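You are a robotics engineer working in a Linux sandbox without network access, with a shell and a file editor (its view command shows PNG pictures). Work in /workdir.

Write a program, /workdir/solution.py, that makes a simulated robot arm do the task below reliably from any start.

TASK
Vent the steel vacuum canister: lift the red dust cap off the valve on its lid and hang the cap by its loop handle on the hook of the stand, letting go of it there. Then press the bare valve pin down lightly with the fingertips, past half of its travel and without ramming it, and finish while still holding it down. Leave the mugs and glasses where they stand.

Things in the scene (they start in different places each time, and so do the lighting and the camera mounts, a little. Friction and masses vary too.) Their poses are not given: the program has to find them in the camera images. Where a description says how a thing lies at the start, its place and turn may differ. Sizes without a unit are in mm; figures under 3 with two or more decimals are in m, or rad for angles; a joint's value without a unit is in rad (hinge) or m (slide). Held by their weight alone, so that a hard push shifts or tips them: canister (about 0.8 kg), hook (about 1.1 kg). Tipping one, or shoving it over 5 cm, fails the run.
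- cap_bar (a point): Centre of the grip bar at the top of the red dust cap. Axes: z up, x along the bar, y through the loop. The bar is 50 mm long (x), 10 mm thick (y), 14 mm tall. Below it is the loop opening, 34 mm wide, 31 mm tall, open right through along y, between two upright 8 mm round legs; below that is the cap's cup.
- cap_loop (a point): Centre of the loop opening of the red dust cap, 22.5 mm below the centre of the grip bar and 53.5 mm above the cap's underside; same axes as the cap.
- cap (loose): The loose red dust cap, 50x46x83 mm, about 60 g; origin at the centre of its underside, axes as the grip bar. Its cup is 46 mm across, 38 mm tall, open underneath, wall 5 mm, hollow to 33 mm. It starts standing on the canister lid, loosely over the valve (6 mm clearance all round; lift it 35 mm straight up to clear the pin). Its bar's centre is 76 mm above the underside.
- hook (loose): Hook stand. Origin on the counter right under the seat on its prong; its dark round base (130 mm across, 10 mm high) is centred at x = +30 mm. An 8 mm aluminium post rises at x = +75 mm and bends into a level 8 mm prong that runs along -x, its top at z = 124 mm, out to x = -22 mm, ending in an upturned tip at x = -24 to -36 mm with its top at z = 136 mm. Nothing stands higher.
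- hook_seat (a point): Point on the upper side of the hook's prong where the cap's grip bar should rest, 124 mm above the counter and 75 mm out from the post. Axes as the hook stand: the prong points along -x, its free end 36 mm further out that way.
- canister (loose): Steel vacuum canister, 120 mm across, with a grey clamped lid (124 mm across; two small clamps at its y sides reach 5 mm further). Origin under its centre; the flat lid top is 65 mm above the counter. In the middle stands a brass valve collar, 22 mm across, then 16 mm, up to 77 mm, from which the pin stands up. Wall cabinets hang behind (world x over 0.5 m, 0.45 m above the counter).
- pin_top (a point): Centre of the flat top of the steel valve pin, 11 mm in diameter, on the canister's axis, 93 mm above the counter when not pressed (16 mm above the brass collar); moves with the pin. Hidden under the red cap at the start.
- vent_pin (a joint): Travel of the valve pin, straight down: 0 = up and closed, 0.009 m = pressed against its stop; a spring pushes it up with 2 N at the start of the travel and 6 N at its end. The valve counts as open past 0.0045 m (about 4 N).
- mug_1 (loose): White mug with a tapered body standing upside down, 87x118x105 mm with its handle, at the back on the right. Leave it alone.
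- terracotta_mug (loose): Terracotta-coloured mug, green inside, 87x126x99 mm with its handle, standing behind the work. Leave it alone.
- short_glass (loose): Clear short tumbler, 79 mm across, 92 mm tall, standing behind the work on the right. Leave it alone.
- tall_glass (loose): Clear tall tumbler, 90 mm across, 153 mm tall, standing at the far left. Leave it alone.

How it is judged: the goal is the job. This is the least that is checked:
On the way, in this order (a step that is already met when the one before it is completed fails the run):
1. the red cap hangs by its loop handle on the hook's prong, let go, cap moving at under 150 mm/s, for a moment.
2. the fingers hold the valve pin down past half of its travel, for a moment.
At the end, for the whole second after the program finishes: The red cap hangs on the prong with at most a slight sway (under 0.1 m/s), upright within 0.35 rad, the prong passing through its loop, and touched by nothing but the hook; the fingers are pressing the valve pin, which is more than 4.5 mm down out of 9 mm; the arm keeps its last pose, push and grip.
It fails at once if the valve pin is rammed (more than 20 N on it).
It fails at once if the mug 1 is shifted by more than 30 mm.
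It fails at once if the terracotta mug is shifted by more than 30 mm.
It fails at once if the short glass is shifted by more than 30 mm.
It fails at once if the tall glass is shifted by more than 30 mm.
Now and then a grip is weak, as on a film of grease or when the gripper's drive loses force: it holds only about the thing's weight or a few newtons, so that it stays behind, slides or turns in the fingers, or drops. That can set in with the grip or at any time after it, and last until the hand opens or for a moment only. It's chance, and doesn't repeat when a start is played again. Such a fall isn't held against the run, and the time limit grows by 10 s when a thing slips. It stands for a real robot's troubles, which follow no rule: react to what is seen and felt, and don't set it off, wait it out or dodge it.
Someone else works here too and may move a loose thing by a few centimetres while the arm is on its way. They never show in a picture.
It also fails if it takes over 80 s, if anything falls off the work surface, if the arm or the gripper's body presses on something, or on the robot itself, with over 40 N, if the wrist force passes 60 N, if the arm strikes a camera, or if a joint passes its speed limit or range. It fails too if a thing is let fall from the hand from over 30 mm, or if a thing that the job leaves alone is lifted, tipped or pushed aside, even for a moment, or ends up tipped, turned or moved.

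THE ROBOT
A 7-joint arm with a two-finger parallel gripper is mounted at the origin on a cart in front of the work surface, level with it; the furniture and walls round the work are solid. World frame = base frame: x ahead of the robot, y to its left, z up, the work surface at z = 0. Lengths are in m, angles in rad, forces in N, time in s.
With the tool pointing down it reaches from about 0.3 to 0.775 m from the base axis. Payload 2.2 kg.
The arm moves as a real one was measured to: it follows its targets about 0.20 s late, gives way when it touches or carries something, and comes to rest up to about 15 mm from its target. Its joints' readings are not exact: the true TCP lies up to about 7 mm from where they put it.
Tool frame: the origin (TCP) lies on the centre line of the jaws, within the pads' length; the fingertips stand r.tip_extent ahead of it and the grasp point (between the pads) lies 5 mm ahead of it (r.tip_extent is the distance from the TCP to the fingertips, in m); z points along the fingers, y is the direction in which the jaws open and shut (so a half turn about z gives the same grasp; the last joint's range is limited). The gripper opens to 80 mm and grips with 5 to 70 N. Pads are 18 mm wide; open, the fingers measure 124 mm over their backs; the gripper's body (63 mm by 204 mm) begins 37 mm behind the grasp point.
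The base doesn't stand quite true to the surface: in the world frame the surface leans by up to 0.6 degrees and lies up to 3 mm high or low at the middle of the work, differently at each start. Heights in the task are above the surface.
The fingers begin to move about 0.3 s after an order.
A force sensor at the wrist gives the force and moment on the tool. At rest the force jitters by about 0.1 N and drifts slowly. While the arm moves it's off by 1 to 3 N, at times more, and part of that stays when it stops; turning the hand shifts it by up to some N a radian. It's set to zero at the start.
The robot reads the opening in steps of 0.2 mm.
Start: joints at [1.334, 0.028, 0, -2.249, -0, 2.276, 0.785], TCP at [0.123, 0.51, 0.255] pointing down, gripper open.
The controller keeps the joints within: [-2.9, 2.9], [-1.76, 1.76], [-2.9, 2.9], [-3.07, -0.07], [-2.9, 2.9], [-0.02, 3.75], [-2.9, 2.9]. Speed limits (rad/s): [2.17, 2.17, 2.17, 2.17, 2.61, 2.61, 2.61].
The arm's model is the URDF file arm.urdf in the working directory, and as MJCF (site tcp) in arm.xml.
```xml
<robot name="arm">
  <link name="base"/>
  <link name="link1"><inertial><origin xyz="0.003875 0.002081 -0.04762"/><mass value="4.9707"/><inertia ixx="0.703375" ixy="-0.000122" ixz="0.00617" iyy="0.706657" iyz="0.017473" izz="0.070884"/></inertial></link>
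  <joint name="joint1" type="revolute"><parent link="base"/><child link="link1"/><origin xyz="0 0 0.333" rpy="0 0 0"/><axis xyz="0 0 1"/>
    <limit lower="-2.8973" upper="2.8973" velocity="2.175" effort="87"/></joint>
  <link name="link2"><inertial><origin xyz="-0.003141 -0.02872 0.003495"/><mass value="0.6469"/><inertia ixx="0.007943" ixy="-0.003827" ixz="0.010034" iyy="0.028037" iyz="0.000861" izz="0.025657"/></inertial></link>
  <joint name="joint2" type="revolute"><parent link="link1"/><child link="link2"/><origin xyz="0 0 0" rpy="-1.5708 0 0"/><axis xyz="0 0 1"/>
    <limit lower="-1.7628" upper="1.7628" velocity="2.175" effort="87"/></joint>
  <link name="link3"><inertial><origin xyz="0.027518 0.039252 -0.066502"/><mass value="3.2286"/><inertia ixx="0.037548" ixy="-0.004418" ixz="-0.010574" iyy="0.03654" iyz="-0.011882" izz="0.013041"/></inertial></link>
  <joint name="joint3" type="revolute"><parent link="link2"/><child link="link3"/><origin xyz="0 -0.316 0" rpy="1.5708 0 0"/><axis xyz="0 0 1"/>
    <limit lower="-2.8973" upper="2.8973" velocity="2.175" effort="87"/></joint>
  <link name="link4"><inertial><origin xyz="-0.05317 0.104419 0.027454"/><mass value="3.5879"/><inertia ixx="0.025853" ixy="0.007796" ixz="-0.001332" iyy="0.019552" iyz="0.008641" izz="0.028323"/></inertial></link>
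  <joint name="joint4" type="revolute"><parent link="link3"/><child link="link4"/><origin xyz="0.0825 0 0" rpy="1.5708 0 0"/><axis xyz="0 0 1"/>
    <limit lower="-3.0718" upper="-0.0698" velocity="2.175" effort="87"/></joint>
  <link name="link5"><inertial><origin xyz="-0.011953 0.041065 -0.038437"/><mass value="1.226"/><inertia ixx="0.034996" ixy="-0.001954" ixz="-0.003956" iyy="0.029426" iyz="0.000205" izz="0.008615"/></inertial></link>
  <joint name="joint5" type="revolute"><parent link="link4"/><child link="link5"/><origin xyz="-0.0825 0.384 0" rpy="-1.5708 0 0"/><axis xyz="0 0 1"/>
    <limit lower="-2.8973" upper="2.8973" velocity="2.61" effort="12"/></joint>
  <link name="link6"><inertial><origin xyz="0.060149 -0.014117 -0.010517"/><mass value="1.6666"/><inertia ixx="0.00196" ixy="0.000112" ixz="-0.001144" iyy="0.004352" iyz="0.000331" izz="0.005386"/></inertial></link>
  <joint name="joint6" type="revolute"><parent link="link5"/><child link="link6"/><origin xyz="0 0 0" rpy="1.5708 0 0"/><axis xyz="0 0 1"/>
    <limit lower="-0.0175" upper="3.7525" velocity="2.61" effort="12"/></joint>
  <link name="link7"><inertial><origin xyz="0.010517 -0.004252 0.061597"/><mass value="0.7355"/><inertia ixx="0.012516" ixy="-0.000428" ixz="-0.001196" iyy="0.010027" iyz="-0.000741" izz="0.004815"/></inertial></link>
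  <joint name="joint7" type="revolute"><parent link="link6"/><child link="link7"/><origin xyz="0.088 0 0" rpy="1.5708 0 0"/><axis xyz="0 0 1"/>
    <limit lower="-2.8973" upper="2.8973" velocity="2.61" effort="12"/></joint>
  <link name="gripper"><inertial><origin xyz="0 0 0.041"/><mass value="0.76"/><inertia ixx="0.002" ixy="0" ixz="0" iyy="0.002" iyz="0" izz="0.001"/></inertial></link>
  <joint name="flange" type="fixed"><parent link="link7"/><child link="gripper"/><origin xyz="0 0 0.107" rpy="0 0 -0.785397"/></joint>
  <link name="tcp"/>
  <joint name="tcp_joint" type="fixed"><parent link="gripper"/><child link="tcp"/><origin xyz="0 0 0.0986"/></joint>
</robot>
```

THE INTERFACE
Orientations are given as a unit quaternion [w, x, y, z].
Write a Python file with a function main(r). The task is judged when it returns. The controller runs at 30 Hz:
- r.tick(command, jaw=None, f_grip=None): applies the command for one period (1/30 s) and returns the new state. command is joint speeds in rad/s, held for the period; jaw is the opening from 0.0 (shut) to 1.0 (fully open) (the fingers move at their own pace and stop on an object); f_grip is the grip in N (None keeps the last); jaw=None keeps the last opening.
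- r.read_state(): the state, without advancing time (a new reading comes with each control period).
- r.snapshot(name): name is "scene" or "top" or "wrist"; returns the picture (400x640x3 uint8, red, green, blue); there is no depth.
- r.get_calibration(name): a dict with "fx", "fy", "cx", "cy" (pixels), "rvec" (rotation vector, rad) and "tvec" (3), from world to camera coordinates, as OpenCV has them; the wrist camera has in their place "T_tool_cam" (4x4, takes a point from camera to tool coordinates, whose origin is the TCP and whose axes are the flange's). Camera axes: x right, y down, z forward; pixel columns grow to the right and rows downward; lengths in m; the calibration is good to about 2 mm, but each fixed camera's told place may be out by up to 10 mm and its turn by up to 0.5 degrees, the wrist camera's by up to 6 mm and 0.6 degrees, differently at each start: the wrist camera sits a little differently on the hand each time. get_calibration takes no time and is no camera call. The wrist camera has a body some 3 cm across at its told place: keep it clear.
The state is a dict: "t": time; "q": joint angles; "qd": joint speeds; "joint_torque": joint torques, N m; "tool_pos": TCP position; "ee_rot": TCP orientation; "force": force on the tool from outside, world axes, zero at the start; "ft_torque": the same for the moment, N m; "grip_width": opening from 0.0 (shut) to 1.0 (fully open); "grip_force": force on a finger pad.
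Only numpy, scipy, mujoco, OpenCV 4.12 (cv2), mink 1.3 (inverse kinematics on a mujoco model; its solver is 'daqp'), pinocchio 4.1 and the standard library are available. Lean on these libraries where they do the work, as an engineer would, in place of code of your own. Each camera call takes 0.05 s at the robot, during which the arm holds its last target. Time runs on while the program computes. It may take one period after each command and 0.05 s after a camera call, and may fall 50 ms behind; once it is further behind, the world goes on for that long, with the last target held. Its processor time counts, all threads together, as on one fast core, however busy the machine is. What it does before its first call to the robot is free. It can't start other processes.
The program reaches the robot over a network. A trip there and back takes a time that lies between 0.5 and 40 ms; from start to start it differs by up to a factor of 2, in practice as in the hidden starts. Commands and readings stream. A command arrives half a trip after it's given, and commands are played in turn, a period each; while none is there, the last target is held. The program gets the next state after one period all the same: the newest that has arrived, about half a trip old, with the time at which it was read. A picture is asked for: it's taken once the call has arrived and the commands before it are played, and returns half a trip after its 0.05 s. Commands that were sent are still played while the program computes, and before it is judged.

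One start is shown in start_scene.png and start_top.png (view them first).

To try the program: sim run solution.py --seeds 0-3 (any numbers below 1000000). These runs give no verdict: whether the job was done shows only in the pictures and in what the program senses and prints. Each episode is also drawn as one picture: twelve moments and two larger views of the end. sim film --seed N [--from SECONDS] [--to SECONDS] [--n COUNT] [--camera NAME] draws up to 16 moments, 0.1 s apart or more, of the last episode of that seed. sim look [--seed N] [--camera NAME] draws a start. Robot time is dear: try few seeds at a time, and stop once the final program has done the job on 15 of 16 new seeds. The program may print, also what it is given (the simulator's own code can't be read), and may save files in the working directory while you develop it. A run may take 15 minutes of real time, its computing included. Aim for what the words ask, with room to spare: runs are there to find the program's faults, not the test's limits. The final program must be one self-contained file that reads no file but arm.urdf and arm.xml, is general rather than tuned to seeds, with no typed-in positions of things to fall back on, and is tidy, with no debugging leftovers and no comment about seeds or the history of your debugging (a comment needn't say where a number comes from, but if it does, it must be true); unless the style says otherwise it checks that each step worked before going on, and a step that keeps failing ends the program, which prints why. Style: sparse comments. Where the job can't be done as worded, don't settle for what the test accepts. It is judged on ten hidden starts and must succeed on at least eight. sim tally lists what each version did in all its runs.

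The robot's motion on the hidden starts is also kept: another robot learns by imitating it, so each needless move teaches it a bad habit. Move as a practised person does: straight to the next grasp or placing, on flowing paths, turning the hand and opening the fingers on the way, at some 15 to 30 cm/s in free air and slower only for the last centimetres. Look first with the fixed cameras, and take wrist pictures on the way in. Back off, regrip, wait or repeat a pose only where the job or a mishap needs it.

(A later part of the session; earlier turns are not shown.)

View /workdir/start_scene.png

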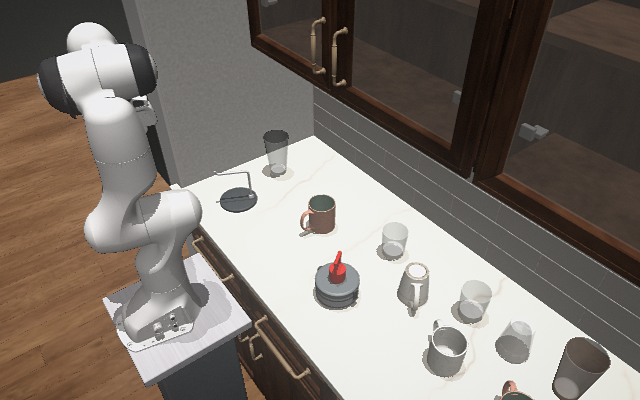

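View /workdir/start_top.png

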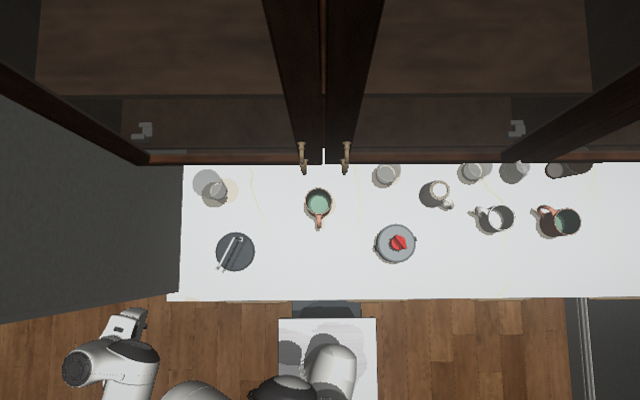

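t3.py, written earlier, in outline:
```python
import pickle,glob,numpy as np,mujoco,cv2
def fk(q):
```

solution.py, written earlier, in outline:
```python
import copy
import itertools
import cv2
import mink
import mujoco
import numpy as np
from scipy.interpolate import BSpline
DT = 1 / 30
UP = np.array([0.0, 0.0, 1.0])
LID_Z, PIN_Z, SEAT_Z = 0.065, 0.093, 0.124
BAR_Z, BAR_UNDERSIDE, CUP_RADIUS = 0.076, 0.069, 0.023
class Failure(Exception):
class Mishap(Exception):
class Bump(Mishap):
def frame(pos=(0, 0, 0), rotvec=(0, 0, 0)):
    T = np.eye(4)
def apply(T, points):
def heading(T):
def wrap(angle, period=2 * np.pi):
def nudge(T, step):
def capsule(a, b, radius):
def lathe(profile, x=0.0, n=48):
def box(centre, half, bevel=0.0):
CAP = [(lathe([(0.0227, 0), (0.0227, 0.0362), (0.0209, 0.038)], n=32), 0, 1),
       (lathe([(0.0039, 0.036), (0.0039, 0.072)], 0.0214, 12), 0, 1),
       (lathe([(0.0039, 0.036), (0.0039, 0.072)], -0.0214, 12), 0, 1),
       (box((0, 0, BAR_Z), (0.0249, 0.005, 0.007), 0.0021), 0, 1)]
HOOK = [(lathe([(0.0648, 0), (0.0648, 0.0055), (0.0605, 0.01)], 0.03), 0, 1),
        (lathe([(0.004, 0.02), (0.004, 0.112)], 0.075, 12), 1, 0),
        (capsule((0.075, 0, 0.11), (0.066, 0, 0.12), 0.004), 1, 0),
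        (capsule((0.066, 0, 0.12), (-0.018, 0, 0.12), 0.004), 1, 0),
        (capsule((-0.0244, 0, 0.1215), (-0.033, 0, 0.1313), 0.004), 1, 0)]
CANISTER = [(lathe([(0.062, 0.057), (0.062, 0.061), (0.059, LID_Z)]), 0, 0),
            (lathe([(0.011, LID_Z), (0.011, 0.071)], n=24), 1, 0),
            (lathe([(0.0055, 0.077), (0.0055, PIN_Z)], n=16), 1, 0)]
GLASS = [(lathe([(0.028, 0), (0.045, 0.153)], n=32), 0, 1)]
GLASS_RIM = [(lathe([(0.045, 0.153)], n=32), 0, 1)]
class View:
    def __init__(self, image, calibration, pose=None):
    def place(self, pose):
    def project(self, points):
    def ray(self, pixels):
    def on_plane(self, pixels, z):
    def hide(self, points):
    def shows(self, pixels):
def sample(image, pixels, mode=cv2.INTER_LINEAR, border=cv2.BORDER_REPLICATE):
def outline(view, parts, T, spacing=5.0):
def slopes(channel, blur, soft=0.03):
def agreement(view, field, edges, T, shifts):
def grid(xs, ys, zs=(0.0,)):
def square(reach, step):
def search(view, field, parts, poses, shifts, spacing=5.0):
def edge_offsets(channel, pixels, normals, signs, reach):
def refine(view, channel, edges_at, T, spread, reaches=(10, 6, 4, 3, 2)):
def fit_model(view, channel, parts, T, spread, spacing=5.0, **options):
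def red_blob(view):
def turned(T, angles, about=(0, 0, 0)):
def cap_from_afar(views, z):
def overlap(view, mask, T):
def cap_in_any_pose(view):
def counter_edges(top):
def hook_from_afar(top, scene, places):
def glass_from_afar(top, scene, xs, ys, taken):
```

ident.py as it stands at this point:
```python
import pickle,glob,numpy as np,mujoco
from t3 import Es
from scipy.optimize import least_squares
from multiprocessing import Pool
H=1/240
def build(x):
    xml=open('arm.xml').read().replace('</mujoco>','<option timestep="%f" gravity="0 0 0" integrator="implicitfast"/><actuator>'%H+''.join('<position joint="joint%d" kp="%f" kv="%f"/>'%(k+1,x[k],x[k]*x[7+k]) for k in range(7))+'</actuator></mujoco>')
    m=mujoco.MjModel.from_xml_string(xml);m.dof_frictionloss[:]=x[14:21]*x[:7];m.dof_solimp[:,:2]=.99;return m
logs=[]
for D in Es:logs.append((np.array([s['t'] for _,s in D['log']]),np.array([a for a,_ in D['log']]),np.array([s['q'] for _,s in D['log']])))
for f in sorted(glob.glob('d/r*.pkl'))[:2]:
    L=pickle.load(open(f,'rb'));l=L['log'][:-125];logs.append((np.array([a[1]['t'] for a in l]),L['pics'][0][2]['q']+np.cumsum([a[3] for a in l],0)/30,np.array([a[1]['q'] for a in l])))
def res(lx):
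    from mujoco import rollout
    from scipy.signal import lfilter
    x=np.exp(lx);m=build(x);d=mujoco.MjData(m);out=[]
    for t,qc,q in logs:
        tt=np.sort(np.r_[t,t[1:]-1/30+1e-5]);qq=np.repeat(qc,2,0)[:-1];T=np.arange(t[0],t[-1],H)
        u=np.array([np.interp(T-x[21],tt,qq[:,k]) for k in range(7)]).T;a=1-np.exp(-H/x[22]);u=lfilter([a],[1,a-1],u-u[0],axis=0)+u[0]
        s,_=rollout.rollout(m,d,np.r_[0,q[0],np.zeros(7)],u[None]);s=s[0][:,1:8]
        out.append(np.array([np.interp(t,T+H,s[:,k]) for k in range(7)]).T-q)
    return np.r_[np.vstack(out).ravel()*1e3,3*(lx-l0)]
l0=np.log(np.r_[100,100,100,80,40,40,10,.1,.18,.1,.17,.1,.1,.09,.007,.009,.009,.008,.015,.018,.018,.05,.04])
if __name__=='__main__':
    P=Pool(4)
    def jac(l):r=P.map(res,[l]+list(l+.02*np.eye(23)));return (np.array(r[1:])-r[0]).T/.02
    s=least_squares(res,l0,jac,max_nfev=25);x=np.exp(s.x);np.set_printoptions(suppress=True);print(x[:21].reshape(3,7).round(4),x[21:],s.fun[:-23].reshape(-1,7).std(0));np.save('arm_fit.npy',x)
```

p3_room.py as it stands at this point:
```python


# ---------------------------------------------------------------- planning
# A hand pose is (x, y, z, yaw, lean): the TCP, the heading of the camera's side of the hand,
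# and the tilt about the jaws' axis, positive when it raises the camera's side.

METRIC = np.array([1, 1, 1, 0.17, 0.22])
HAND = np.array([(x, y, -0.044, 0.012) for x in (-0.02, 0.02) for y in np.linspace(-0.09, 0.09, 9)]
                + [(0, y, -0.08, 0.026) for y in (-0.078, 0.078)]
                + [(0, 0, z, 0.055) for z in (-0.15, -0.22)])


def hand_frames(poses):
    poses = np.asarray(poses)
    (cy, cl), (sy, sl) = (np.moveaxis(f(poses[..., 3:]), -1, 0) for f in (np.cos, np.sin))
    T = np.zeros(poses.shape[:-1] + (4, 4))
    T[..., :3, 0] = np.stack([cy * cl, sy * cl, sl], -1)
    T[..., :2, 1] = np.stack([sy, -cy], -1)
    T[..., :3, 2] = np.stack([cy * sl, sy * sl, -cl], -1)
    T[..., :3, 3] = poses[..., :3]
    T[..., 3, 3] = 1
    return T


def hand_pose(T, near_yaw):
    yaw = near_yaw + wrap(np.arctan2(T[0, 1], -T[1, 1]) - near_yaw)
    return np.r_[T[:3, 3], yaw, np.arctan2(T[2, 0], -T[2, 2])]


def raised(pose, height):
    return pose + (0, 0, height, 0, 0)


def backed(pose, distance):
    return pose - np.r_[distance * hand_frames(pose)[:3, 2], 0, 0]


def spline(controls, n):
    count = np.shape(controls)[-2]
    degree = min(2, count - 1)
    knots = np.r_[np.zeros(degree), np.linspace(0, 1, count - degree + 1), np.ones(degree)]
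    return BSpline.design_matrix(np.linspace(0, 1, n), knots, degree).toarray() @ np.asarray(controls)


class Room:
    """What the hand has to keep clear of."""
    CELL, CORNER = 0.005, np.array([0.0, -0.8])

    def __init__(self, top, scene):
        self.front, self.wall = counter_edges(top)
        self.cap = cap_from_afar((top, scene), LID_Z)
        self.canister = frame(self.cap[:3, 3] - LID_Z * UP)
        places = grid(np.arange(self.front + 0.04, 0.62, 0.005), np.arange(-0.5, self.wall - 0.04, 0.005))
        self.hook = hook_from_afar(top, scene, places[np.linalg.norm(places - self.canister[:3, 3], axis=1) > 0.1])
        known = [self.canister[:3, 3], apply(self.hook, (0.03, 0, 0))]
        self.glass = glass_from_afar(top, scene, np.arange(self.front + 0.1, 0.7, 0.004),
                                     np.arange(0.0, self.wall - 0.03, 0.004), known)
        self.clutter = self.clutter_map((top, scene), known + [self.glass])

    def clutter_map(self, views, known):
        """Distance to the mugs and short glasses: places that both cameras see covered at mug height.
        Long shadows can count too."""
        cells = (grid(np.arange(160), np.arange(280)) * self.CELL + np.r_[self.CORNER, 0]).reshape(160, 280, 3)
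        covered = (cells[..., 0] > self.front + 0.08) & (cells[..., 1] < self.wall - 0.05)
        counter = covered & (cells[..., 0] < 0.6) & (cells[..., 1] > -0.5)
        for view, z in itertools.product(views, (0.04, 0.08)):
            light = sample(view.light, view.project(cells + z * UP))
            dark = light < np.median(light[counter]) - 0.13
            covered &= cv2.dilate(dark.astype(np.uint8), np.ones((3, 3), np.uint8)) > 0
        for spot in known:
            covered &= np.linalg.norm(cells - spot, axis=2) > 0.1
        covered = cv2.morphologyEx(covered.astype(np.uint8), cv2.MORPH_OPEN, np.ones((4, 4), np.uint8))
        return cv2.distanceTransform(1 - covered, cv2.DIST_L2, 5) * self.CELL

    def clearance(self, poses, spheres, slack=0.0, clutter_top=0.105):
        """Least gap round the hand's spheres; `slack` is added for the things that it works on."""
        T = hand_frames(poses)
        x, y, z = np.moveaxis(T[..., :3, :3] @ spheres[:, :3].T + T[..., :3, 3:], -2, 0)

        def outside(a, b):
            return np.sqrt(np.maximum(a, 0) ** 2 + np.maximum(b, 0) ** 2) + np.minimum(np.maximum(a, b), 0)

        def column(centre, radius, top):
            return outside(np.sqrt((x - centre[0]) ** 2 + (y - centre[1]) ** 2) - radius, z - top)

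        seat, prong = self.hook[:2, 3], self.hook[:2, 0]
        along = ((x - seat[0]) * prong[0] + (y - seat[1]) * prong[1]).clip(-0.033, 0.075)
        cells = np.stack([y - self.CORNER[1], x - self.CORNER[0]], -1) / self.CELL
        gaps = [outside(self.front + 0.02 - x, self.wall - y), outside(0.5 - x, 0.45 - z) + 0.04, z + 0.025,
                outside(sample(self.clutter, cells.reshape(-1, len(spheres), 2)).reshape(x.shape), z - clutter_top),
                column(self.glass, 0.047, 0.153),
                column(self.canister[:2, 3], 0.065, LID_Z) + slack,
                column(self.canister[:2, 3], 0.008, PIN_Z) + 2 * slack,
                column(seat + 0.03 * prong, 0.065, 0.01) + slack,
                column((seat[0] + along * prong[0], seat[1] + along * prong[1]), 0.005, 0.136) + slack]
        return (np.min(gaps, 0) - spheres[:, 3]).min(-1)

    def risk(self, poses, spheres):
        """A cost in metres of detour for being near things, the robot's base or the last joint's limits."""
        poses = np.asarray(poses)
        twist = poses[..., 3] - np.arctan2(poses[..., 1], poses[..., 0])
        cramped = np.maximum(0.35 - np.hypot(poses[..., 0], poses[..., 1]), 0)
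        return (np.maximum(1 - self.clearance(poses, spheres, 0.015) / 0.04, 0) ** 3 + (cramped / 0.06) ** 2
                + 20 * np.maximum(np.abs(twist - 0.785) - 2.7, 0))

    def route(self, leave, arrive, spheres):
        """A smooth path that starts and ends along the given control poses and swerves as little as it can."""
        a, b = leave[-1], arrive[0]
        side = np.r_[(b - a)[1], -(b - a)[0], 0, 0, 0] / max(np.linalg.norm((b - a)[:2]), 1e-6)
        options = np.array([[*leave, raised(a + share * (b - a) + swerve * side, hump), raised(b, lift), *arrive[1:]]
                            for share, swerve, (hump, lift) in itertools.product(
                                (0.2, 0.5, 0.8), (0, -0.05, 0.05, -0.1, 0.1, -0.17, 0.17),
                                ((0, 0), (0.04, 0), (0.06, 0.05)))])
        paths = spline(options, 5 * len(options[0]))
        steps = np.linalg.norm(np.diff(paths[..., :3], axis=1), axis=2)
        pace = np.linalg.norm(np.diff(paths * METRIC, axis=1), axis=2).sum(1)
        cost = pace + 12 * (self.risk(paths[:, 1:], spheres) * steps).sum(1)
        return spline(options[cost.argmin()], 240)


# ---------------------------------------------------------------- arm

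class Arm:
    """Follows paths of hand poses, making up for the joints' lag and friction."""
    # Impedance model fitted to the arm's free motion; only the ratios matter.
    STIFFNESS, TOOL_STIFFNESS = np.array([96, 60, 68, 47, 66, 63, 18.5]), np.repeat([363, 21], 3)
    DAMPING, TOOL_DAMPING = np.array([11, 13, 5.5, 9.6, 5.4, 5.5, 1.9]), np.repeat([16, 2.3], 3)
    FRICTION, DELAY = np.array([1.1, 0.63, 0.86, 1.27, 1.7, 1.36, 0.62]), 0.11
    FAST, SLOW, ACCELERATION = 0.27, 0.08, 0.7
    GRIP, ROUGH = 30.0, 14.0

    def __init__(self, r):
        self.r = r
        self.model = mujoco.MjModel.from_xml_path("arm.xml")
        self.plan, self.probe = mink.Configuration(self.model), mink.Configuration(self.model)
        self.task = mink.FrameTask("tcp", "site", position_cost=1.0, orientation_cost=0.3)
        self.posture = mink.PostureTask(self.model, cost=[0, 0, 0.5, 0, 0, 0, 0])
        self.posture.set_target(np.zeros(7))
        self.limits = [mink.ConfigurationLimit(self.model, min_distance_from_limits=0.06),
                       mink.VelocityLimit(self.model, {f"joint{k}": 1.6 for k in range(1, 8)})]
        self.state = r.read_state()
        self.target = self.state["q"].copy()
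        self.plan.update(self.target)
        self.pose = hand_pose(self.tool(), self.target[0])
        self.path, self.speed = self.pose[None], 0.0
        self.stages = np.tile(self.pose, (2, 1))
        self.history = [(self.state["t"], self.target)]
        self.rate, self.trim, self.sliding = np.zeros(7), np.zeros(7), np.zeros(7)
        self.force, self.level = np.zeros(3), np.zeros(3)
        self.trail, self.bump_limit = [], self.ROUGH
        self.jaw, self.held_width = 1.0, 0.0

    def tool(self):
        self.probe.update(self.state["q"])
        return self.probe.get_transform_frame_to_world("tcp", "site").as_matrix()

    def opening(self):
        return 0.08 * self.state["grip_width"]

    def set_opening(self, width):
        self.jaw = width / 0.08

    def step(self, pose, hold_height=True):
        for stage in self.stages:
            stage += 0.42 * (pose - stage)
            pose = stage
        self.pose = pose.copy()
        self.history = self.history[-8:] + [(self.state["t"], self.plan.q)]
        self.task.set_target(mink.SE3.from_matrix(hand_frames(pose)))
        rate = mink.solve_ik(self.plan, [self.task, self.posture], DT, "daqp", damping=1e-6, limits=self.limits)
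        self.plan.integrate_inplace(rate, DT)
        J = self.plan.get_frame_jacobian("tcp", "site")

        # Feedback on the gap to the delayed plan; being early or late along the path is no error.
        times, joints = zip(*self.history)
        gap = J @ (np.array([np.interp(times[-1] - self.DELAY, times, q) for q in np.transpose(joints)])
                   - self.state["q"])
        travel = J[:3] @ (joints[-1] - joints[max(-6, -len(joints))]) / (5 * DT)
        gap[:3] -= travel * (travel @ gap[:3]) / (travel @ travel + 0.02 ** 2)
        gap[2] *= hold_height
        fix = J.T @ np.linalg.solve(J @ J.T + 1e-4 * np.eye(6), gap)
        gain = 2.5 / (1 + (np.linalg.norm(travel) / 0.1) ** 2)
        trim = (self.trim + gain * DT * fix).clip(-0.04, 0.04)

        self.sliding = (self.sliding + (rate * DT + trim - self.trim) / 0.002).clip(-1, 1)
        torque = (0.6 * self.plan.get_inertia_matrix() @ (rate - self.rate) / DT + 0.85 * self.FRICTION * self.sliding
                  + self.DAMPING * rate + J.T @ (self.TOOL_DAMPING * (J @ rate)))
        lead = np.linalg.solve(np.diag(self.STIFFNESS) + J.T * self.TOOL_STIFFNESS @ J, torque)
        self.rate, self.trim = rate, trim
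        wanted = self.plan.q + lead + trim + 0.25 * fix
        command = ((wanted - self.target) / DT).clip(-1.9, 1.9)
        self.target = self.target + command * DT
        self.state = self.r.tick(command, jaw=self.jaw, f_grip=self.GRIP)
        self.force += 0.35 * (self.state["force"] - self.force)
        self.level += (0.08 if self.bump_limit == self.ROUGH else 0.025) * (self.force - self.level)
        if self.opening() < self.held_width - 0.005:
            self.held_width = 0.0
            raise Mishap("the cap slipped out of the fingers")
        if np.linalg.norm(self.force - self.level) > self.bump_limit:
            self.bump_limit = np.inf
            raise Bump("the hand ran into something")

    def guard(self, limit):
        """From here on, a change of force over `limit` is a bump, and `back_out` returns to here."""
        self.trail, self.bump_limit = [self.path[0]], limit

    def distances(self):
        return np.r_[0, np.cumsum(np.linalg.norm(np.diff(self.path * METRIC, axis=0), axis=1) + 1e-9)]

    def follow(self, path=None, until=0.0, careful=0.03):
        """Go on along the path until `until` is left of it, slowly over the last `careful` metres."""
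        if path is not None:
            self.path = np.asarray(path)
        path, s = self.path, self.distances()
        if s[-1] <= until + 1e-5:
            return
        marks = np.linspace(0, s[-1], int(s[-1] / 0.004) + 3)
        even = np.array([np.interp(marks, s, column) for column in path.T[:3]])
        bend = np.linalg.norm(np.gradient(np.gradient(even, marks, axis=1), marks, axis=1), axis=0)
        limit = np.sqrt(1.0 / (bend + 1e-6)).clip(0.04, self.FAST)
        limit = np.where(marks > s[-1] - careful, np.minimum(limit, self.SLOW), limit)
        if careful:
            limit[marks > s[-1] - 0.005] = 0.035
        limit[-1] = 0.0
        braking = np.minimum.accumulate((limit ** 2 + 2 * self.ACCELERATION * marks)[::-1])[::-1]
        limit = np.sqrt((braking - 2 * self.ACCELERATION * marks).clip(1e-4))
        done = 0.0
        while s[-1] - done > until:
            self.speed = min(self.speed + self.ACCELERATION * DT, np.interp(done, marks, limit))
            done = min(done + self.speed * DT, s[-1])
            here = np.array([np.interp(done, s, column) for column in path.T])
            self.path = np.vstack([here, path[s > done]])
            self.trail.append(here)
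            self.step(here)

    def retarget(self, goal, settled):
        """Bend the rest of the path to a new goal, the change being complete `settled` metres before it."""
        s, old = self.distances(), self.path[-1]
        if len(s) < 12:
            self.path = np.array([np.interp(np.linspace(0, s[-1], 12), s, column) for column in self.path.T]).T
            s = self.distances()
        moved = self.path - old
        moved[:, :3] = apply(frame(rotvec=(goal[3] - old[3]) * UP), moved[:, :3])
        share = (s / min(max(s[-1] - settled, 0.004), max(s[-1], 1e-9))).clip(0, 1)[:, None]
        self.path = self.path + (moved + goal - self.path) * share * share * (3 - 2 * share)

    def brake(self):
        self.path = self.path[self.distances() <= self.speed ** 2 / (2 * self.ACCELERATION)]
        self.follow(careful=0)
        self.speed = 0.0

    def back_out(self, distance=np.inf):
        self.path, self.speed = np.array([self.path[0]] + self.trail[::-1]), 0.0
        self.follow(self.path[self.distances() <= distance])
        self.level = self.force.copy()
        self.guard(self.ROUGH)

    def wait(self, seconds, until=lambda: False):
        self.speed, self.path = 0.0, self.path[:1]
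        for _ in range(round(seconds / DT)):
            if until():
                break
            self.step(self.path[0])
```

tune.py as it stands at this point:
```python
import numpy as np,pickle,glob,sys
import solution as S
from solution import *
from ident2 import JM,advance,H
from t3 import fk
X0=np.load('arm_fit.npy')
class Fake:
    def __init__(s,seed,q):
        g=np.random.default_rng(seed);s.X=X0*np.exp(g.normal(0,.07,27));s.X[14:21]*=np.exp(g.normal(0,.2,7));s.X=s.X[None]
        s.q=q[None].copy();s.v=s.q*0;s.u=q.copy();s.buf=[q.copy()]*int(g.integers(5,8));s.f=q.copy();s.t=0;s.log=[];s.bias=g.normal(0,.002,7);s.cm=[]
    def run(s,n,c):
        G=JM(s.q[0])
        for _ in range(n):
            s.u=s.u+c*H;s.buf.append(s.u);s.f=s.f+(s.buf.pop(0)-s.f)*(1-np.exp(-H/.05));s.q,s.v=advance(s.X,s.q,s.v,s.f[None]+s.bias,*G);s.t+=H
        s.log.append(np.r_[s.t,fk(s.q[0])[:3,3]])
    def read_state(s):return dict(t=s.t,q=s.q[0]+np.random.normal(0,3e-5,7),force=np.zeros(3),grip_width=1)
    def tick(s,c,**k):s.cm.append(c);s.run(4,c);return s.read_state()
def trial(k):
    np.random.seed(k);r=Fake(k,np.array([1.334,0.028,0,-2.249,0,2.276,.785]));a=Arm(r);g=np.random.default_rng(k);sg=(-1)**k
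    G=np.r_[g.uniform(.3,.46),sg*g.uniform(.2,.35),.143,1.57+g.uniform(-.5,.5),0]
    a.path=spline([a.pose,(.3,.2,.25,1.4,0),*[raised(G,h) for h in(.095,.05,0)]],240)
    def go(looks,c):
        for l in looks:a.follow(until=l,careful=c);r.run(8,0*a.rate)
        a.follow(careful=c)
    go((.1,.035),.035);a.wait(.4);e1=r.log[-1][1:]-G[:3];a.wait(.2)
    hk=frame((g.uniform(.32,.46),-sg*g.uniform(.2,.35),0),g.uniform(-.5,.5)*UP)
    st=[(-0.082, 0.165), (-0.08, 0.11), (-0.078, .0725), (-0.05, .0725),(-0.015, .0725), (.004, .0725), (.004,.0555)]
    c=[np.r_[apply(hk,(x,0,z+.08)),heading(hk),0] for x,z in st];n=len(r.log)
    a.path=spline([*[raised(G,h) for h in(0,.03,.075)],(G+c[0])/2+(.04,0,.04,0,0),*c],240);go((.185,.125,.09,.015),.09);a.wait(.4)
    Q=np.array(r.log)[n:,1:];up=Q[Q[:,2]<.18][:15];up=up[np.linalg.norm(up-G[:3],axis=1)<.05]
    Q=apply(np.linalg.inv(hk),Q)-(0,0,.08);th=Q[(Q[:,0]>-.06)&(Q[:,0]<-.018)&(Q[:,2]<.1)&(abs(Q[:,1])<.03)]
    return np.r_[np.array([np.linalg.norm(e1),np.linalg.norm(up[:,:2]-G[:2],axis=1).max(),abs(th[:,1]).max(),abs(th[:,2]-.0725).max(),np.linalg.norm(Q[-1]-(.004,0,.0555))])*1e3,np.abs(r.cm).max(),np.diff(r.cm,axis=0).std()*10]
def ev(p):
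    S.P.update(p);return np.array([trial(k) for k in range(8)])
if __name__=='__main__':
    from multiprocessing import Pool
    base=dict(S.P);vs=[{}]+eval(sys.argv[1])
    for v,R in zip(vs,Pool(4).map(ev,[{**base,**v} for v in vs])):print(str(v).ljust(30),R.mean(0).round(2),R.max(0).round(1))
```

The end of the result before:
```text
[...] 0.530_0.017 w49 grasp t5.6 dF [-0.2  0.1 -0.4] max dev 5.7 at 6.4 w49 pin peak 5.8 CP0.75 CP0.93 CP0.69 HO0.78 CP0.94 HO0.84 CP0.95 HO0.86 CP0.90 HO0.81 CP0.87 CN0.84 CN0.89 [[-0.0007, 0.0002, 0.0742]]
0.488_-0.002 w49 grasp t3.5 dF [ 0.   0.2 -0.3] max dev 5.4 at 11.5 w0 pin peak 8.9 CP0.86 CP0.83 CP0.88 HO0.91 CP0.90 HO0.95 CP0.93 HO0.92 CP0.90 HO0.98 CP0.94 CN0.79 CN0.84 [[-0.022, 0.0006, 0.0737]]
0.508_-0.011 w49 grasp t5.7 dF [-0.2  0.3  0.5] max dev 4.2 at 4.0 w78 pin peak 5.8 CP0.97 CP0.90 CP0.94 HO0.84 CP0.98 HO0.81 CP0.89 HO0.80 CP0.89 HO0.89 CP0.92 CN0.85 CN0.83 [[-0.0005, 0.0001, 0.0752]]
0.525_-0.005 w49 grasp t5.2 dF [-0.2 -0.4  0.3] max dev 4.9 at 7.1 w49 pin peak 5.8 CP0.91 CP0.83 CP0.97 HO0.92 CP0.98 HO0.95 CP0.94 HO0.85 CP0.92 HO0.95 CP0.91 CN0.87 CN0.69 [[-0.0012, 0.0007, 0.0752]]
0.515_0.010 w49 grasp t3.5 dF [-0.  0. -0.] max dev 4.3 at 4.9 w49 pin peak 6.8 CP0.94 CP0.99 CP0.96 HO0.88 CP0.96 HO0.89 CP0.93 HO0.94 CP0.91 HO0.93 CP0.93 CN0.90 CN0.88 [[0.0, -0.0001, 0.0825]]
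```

```bash
cd /workdir; python - <<'E'
s=open('ident.py').read()
s=s.replace("for f in sorted(glob.glob('d/r*.pkl'))[:2]:","import os\nlogs=[]\nfor f in sorted(glob.glob('d/r*.pkl'),key=os.path.getmtime)[-8:]:").replace("[:-125]","[:-45]")
open('ident.py','w').write(s)
E
cp arm_fit.npy arm_fit0.npy; OMP_NUM_THREADS=1 python ident2.py; python an.py 0.485_-0.012 | cut -c1-120
```

View /workdir/a.png

```text
[5.13792839 7.5500899  5.66097359 5.33960507 6.78161201 5.77475008
 6.96366913]
[[ 70.696  54.222  57.014  61.498 110.32   47.853  29.701]
 [  8.48   11.428   0.27   11.841   9.045   3.855   3.308]
 [  0.825   0.957   0.806   1.338   2.789   1.214   1.012]] [380.753  36.229  19.317   3.871   0.043   0.049] [1.85424496 2.85866357 1.22759004 2.56422584 0.73803901 1.52965269
 1.26800943]
[1.8 3.3 0.6 2.5 0.4 1.5 1.1]
[1.4 2.8 0.8 2.3 0.9 1.4 1. ]
[1.8 2.6 1.  2.5 0.5 1.4 1. ]
[2.  2.8 1.  2.7 0.5 1.4 1. ]
[1.9 3.2 1.5 3.  1.2 1.7 1.6]
[2.  2.6 1.5 2.6 0.6 1.3 1.1]
[1.7 2.6 1.2 2.2 0.7 1.5 1. ]
[1.4 2.8 1.2 2.6 0.  1.4 0.9]
d/r0.485_-0.012.pkl
3 wrist 2.48 CAP [303.4 349.5  64.7] [ 0.   0.  35.8] fit 0.33 tcp [251. 332. 239.] w 77.9
3 wrist 2.48 CAP [308.5 357.5  55.6] [-0.  -0.  36.9] fit 0.84 tcp [251. 332. 239.] w 77.9
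4 wrist 2.83 CAP [306.9 356.6  57.6] [-0.  -0.1 35.1] fit 0.76 tcp [302. 349. 204.] w 77.9
5 wrist 6.52 CAP [-1.  -0.5 77.9] [-125.8  125.3   -3. ] fit 0.50 tcp [ 372. -143.  245.] w 49.3
5 wrist 6.52 CAP [ 1.3 -0.6 72.9] [-127.6  126.4    0.4] fit 0.94 tcp [ 372. -143.  245.] w 49.3
5 wrist 6.52 HOOK [ 394.3 -240.9    0. ] [ 0.  -0.  -0.2] fit 0.05 tcp [ 372. -143.  245.] w 49.3
6 wrist 6.93 CAP [ 1.3 -0.7 73. ] [-127.3  126.5    0.6] fit 0.96 tcp [ 386. -221.  214.] w 49.3
6 wrist 6.93 HOOK [ 4.715e+02 -2.650e+02  3.000e-01] [  0.1  -0.2 -26.9] fit 0.74 tcp [ 386. -221.  214.] w 49.3
7 wrist 7.42 CAP [ 1.5 -0.8 73. ] [-127.4  126.6    0.9] fit 0.92 tcp [ 406. -233.  146.] w 49.3
7 wrist 7.42 HOOK [ 472.1 -264.7    4.3] [  0.2  -0.2 -27.2] fit 0.78 tcp [ 406. -233.  146.] w 49.3
8 wrist 8.27 CAP [ 1.6 -0.8 72.9] [-127.5  126.5    1. ] fit 0.89 tcp [ 463. -261.  150.] w 49.3
8 wrist 8.27 HOOK [ 470.4 -264.3    3.3] [  0.2  -0.3 -27. ] fit 0.81 tcp [ 463. -261.  150.] w 49.3
9 wrist 9.49 CAP [ 475.1 -266.7   57.6] [-0.8 -0.3 62.7] fit 0.85 tcp [ 472. -265.  171.] w 71.3
10 wrist 11.78 CANISTER [307.4 358.2  -4.6] [-0.  -0.1  0. ] fit 0.64 tcp [326. 282. 195.] w 0.4
11 wrist 12.19 CANISTER [308.2 354.5  -3.7] [-0.  -0.2  0. ] fit 0.87 tcp [308. 354. 159.] w 0.4
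```

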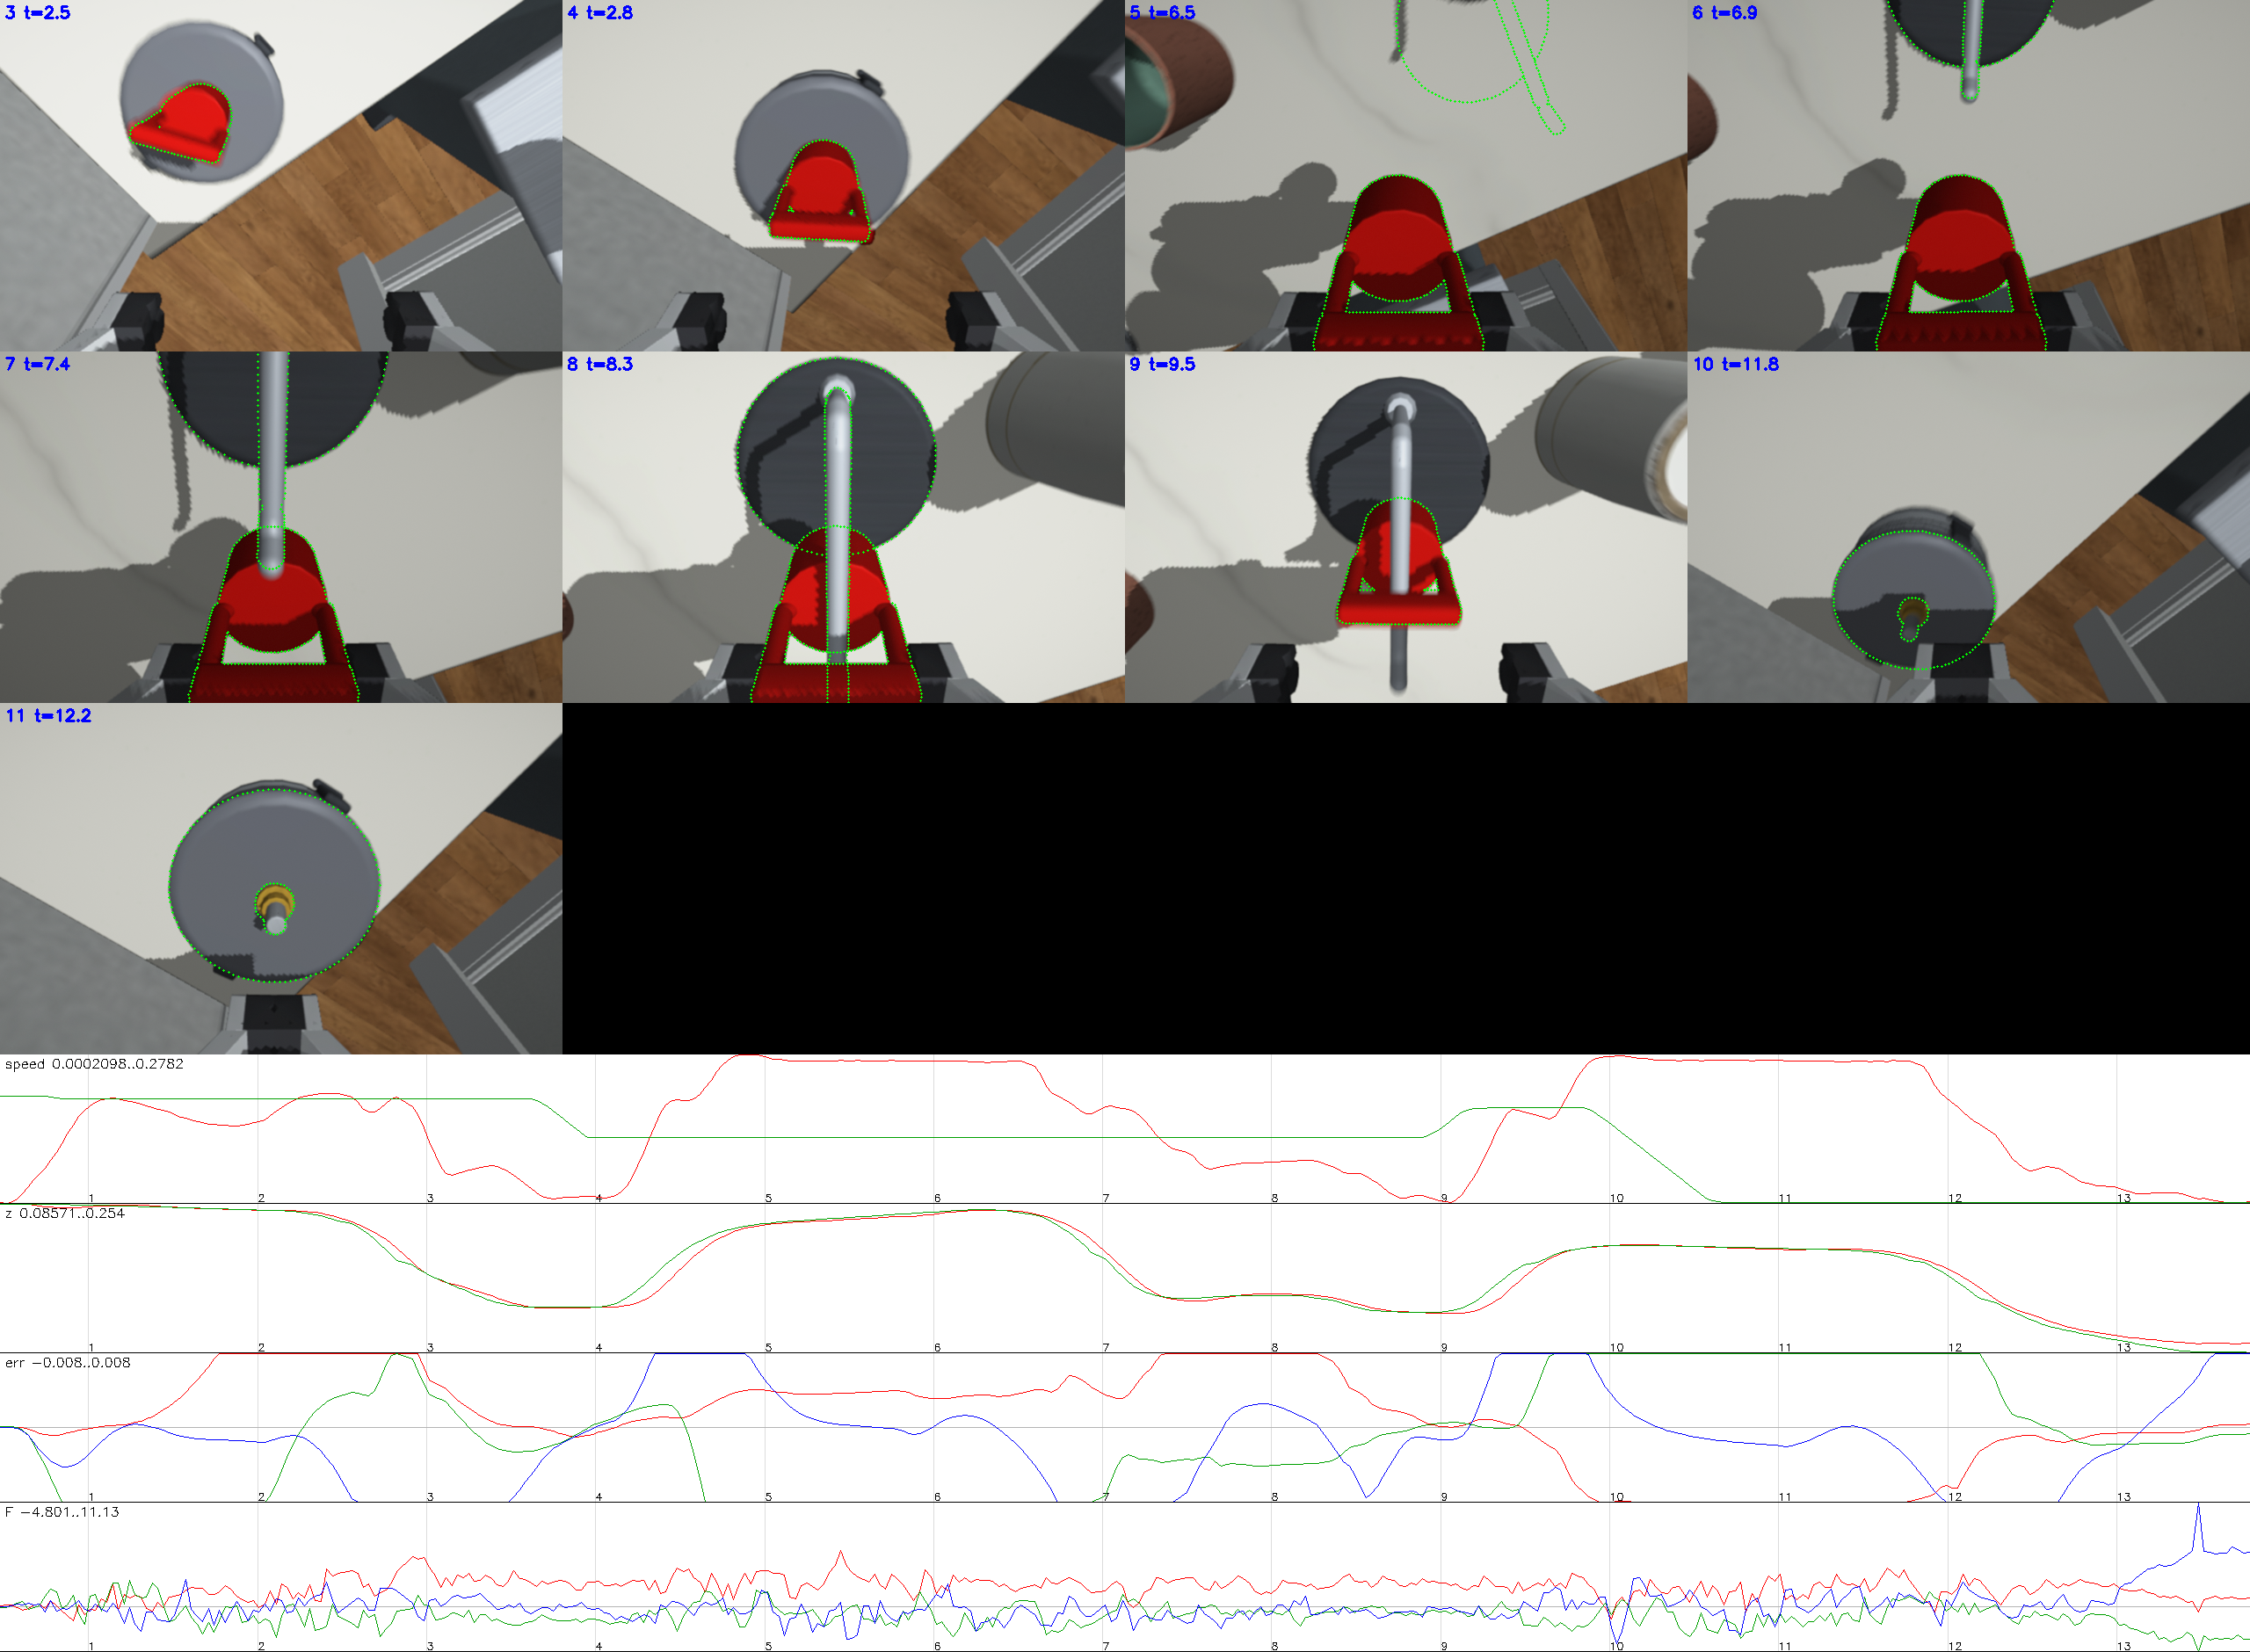

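```bash
cd /workdir; cat > t14.py <<'E'
import pickle,glob,os,sys,numpy as np
from t3 import fk
for f in sorted(glob.glob('d/r*.pkl'),key=os.path.getmtime)[-int(sys.argv[1]):]:
    L=pickle.load(open(f,'rb'));lg=[l[1] for l in L['log']];kg=np.argmax([s['grip_force']>10 for s in lg]);last={(x[0],x[1]):x for x in L['fits']}
    if (6,'CAP') not in last or (11,'CANISTER') not in last:continue
    tr=(fk(lg[kg]['q'])@last[6,'CAP'][4])[:3,3];ref=L['log'][kg][0]
    def vel(k):s=L['pics'][k][2];return (fk(s['q']+.001*s['qd'])-fk(s['q']))[:3,3]*1e3
    print('w%.0f'%(80*lg[kg]['grip_width']),'est-held',((last[4,'CAP'][4][:3,3]-tr)*1e3).round(1),'v',vel(4).round(2),'track',((lg[kg]['tool_pos']-ref[:3])*1e3).round(1),'can-held %.1f'%((last[11,'CANISTER'][4][2,3]+.065-tr[2])*1e3),
      'dt',[round((last[a,n][4]-last[b,n][4])[:3,3]@(vel(a)-vel(b))/np.sum((vel(a)-vel(b))**2)*1e3) for a,b,n in((3,4,'CAP'),(10,11,'CANISTER'),(6,8,'HOOK'))])
E
python t14.py 8; python - <<'E'
s=open('/workdir/p3_room.py').read()
for k,v in {"P['a']":"0.42 * (pose"}.items():pass
s=s.replace("0.42 * (pose","P['a'] * (pose").replace("gain = 2.5 /","gain = P['ki'] /").replace("/ 0.1) ** 2)","/ P['v1']) ** 2)").replace("0.6 * self.plan","P['m'] * self.plan").replace("0.85 * self.FR","P['f'] * self.FR").replace("0.25 * fix","P['kp'] * fix").replace("- self.DELAY","- P['dl']").replace("+ self.DAMPING * rate + J.T @ (self.TOOL_DAMPING * (J @ rate)))","+ P['d']*(self.DAMPING * rate + J.T @ (self.TOOL_DAMPING * (J @ rate))))")
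s=s.replace("[96, 60, 68, 47, 66, 63, 18.5]), np.repeat([363, 21]","[71, 54, 57, 61, 110, 48, 30]), np.repeat([380, 36]").replace("[11, 13, 5.5, 9.6, 5.4, 5.5, 1.9]), np.repeat([16, 2.3]","[8.5, 11.4, 1, 11.8, 9, 3.9, 3.3]), np.repeat([19, 3.9]").replace("[1.1, 0.63, 0.86, 1.27, 1.7, 1.36, 0.62]","[0.83, 0.96, 0.8, 1.34, 2.8, 1.2, 1.0]")
s=s.replace("class Arm:","P=dict(a=.42,ki=2.5,v1=.1,m=.6,f=.85,kp=.25,dl=.11,d=1)\nclass Arm:")
open('/workdir/soltune.py','w').write(open('/workdir/p1_vision.py').read()+s)
t=open('/workdir/tune.py').read().replace("import solution as S","import soltune as S").replace("from solution import","from soltune import")
t=t.replace("(.095,.05,0)","(.1,.005,0)").replace("(.1,.035),.035);a.wait(.4)","(.1,.043),.035);a.wait(.35)").replace("[(-0.082, 0.165), (-0.08, 0.11), (-0.078, .0725), (-0.05, .0725),","[(-0.09, 0.175), (-0.087, 0.08), (-0.068, .0725),").replace("(0,.03,.075)","(0,.002,.09)").replace("(.185,.125,.09,.015)","(.2,.125,.075,.012)")
open('/workdir/tune.py','w').write(t)
E
OMP_NUM_THREADS=1 python tune.py "[{k:x} for k,xs in dict(a=(.33,.5),ki=(1,1.7),v1=(.04,),m=(.3,1),f=(.65,1),d=(.8,.9),kp=(0,),dl=(.09,.14)).items() for x in xs]+[dict(m=1,kp=0),dict(m=1,kp=0,ki=1.5),dict(m=.85,kp=0.1,ki=2,v1=.05)]"
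```

```text
w49 est-held [-0.5  0.7 -5.7] v [ 0.09  0.08 -0.16] track [-0.9 -0.1 -0.3] can-held -2.1 dt [-3, 14, 16]
w49 est-held [-0.  -0.7 -3.9] v [-0.01 -0.14 -0.11] track [-0.7  0.7 -0.5] can-held -0.7 dt [6, 2, 4]
w49 est-held [ 0.7 -2.8 -5.6] v [ 0.04 -0.14 -0.13] track [-0.3  1.3 -0.2] can-held -2.6 dt [30, 11, 15]
w49 est-held [-0.  -1.  -4.6] v [-0.04 -0.11 -0.15] track [ 0.2  1.4 -0.2] can-held -0.3 dt [11, 6, 42]
w49 est-held [-0.9  0.5 -2. ] v [ 0.14  0.01 -0.13] track [ 0.1 -0.1  0.2] can-held -0.2 dt [17, 2, 1]
w49 est-held [ 0.3 -0.5 -3.6] v [-0.02 -0.09 -0.14] track [-0.5  0.6 -0.2] can-held -0.2 dt [-3, 3, -2]
w49 est-held [ 0.3  0.4 -3.1] v [-0.06 -0.11 -0.14] track [-0.5  0.5 -0.8] can-held 0.6 dt [0, -8, -1]
w49 est-held [0.6 0.2 3.7] v [ 0.12 -0.01 -0.12] track [-0.3 -0.3 -0.2] can-held 4.9 dt [8, 5, 1]
{}                             [1.3  1.69 1.21 1.13 1.2  1.22 0.5 ] [1.8 2.9 2.5 1.6 1.8 1.6 0.5]
{'a': 0.33}                    [1.25 1.63 1.17 1.16 0.78 1.23 0.46] [1.6 2.2 2.4 1.8 1.4 1.6 0.5]
{'a': 0.5}                     [1.32 1.66 1.2  1.22 1.46 1.27 0.55] [1.9 2.7 2.4 1.8 2.1 1.6 0.6]
{'ki': 1}                      [1.33 1.61 1.08 1.17 1.15 1.22 0.51] [1.6 2.3 1.9 2.1 1.6 1.6 0.6]
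{'ki': 1.7}                    [1.3  1.65 1.17 1.11 1.14 1.22 0.51] [1.6 2.6 2.1 1.8 1.6 1.6 0.5]
{'v1': 0.04}                   [1.28 1.71 1.32 1.32 1.32 1.22 0.51] [1.7 2.8 2.1 2.1 2.1 1.6 0.6]
{'m': 0.3}                     [1.62 1.82 1.48 1.32 1.75 1.23 0.49] [2.4 3.  3.3 1.9 2.6 1.6 0.5]
{'m': 1}                       [1.4  1.77 1.07 2.25 1.2  1.22 0.53] [2.1 3.  2.1 3.5 1.9 1.6 0.6]
{'f': 0.65}                    [1.15 1.47 1.2  1.2  1.09 1.22 0.44] [2.  2.3 2.5 1.9 1.8 1.6 0.5]
{'f': 1}                       [1.42 1.74 1.31 1.02 1.64 1.24 0.56] [2.  3.3 2.3 1.5 2.3 1.6 0.6]
{'d': 0.8}                     [1.05 1.66 1.29 1.44 0.63 1.21 0.49] [1.6 2.6 2.4 2.8 1.  1.6 0.5]
{'d': 0.9}                     [1.2  1.74 1.24 1.28 0.9  1.21 0.5 ] [1.4 2.7 2.5 2.1 1.2 1.6 0.5]
{'kp': 0}                      [1.43 1.74 1.36 1.05 1.33 1.23 0.5 ] [2.  3.1 2.7 1.8 2.1 1.6 0.5]
{'dl': 0.09}                   [1.32 1.69 1.34 1.11 1.28 1.22 0.5 ] [1.8 2.9 2.4 1.6 1.9 1.6 0.5]
{'dl': 0.14}                   [1.27 1.73 1.28 1.15 1.14 1.22 0.51] [1.6 2.9 2.5 1.6 1.7 1.6 0.5]
{'m': 1, 'kp': 0}              [1.53 1.77 1.11 1.83 1.27 1.23 0.53] [2.2 2.9 2.1 3.3 1.9 1.6 0.6]
{'m': 1, 'kp': 0, 'ki': 1.5}   [1.42 1.63 1.21 1.81 1.28 1.23 0.53] [2.3 2.4 1.9 3.5 1.9 1.6 0.6]
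{'m': 0.85, 'kp': 0.1, 'ki': 2, 'v1': 0.05} [1.35 1.59 1.28 1.45 1.32 1.22 0.52] [2.3 2.6 2.  2.7 2.3 1.6 0.6]
```

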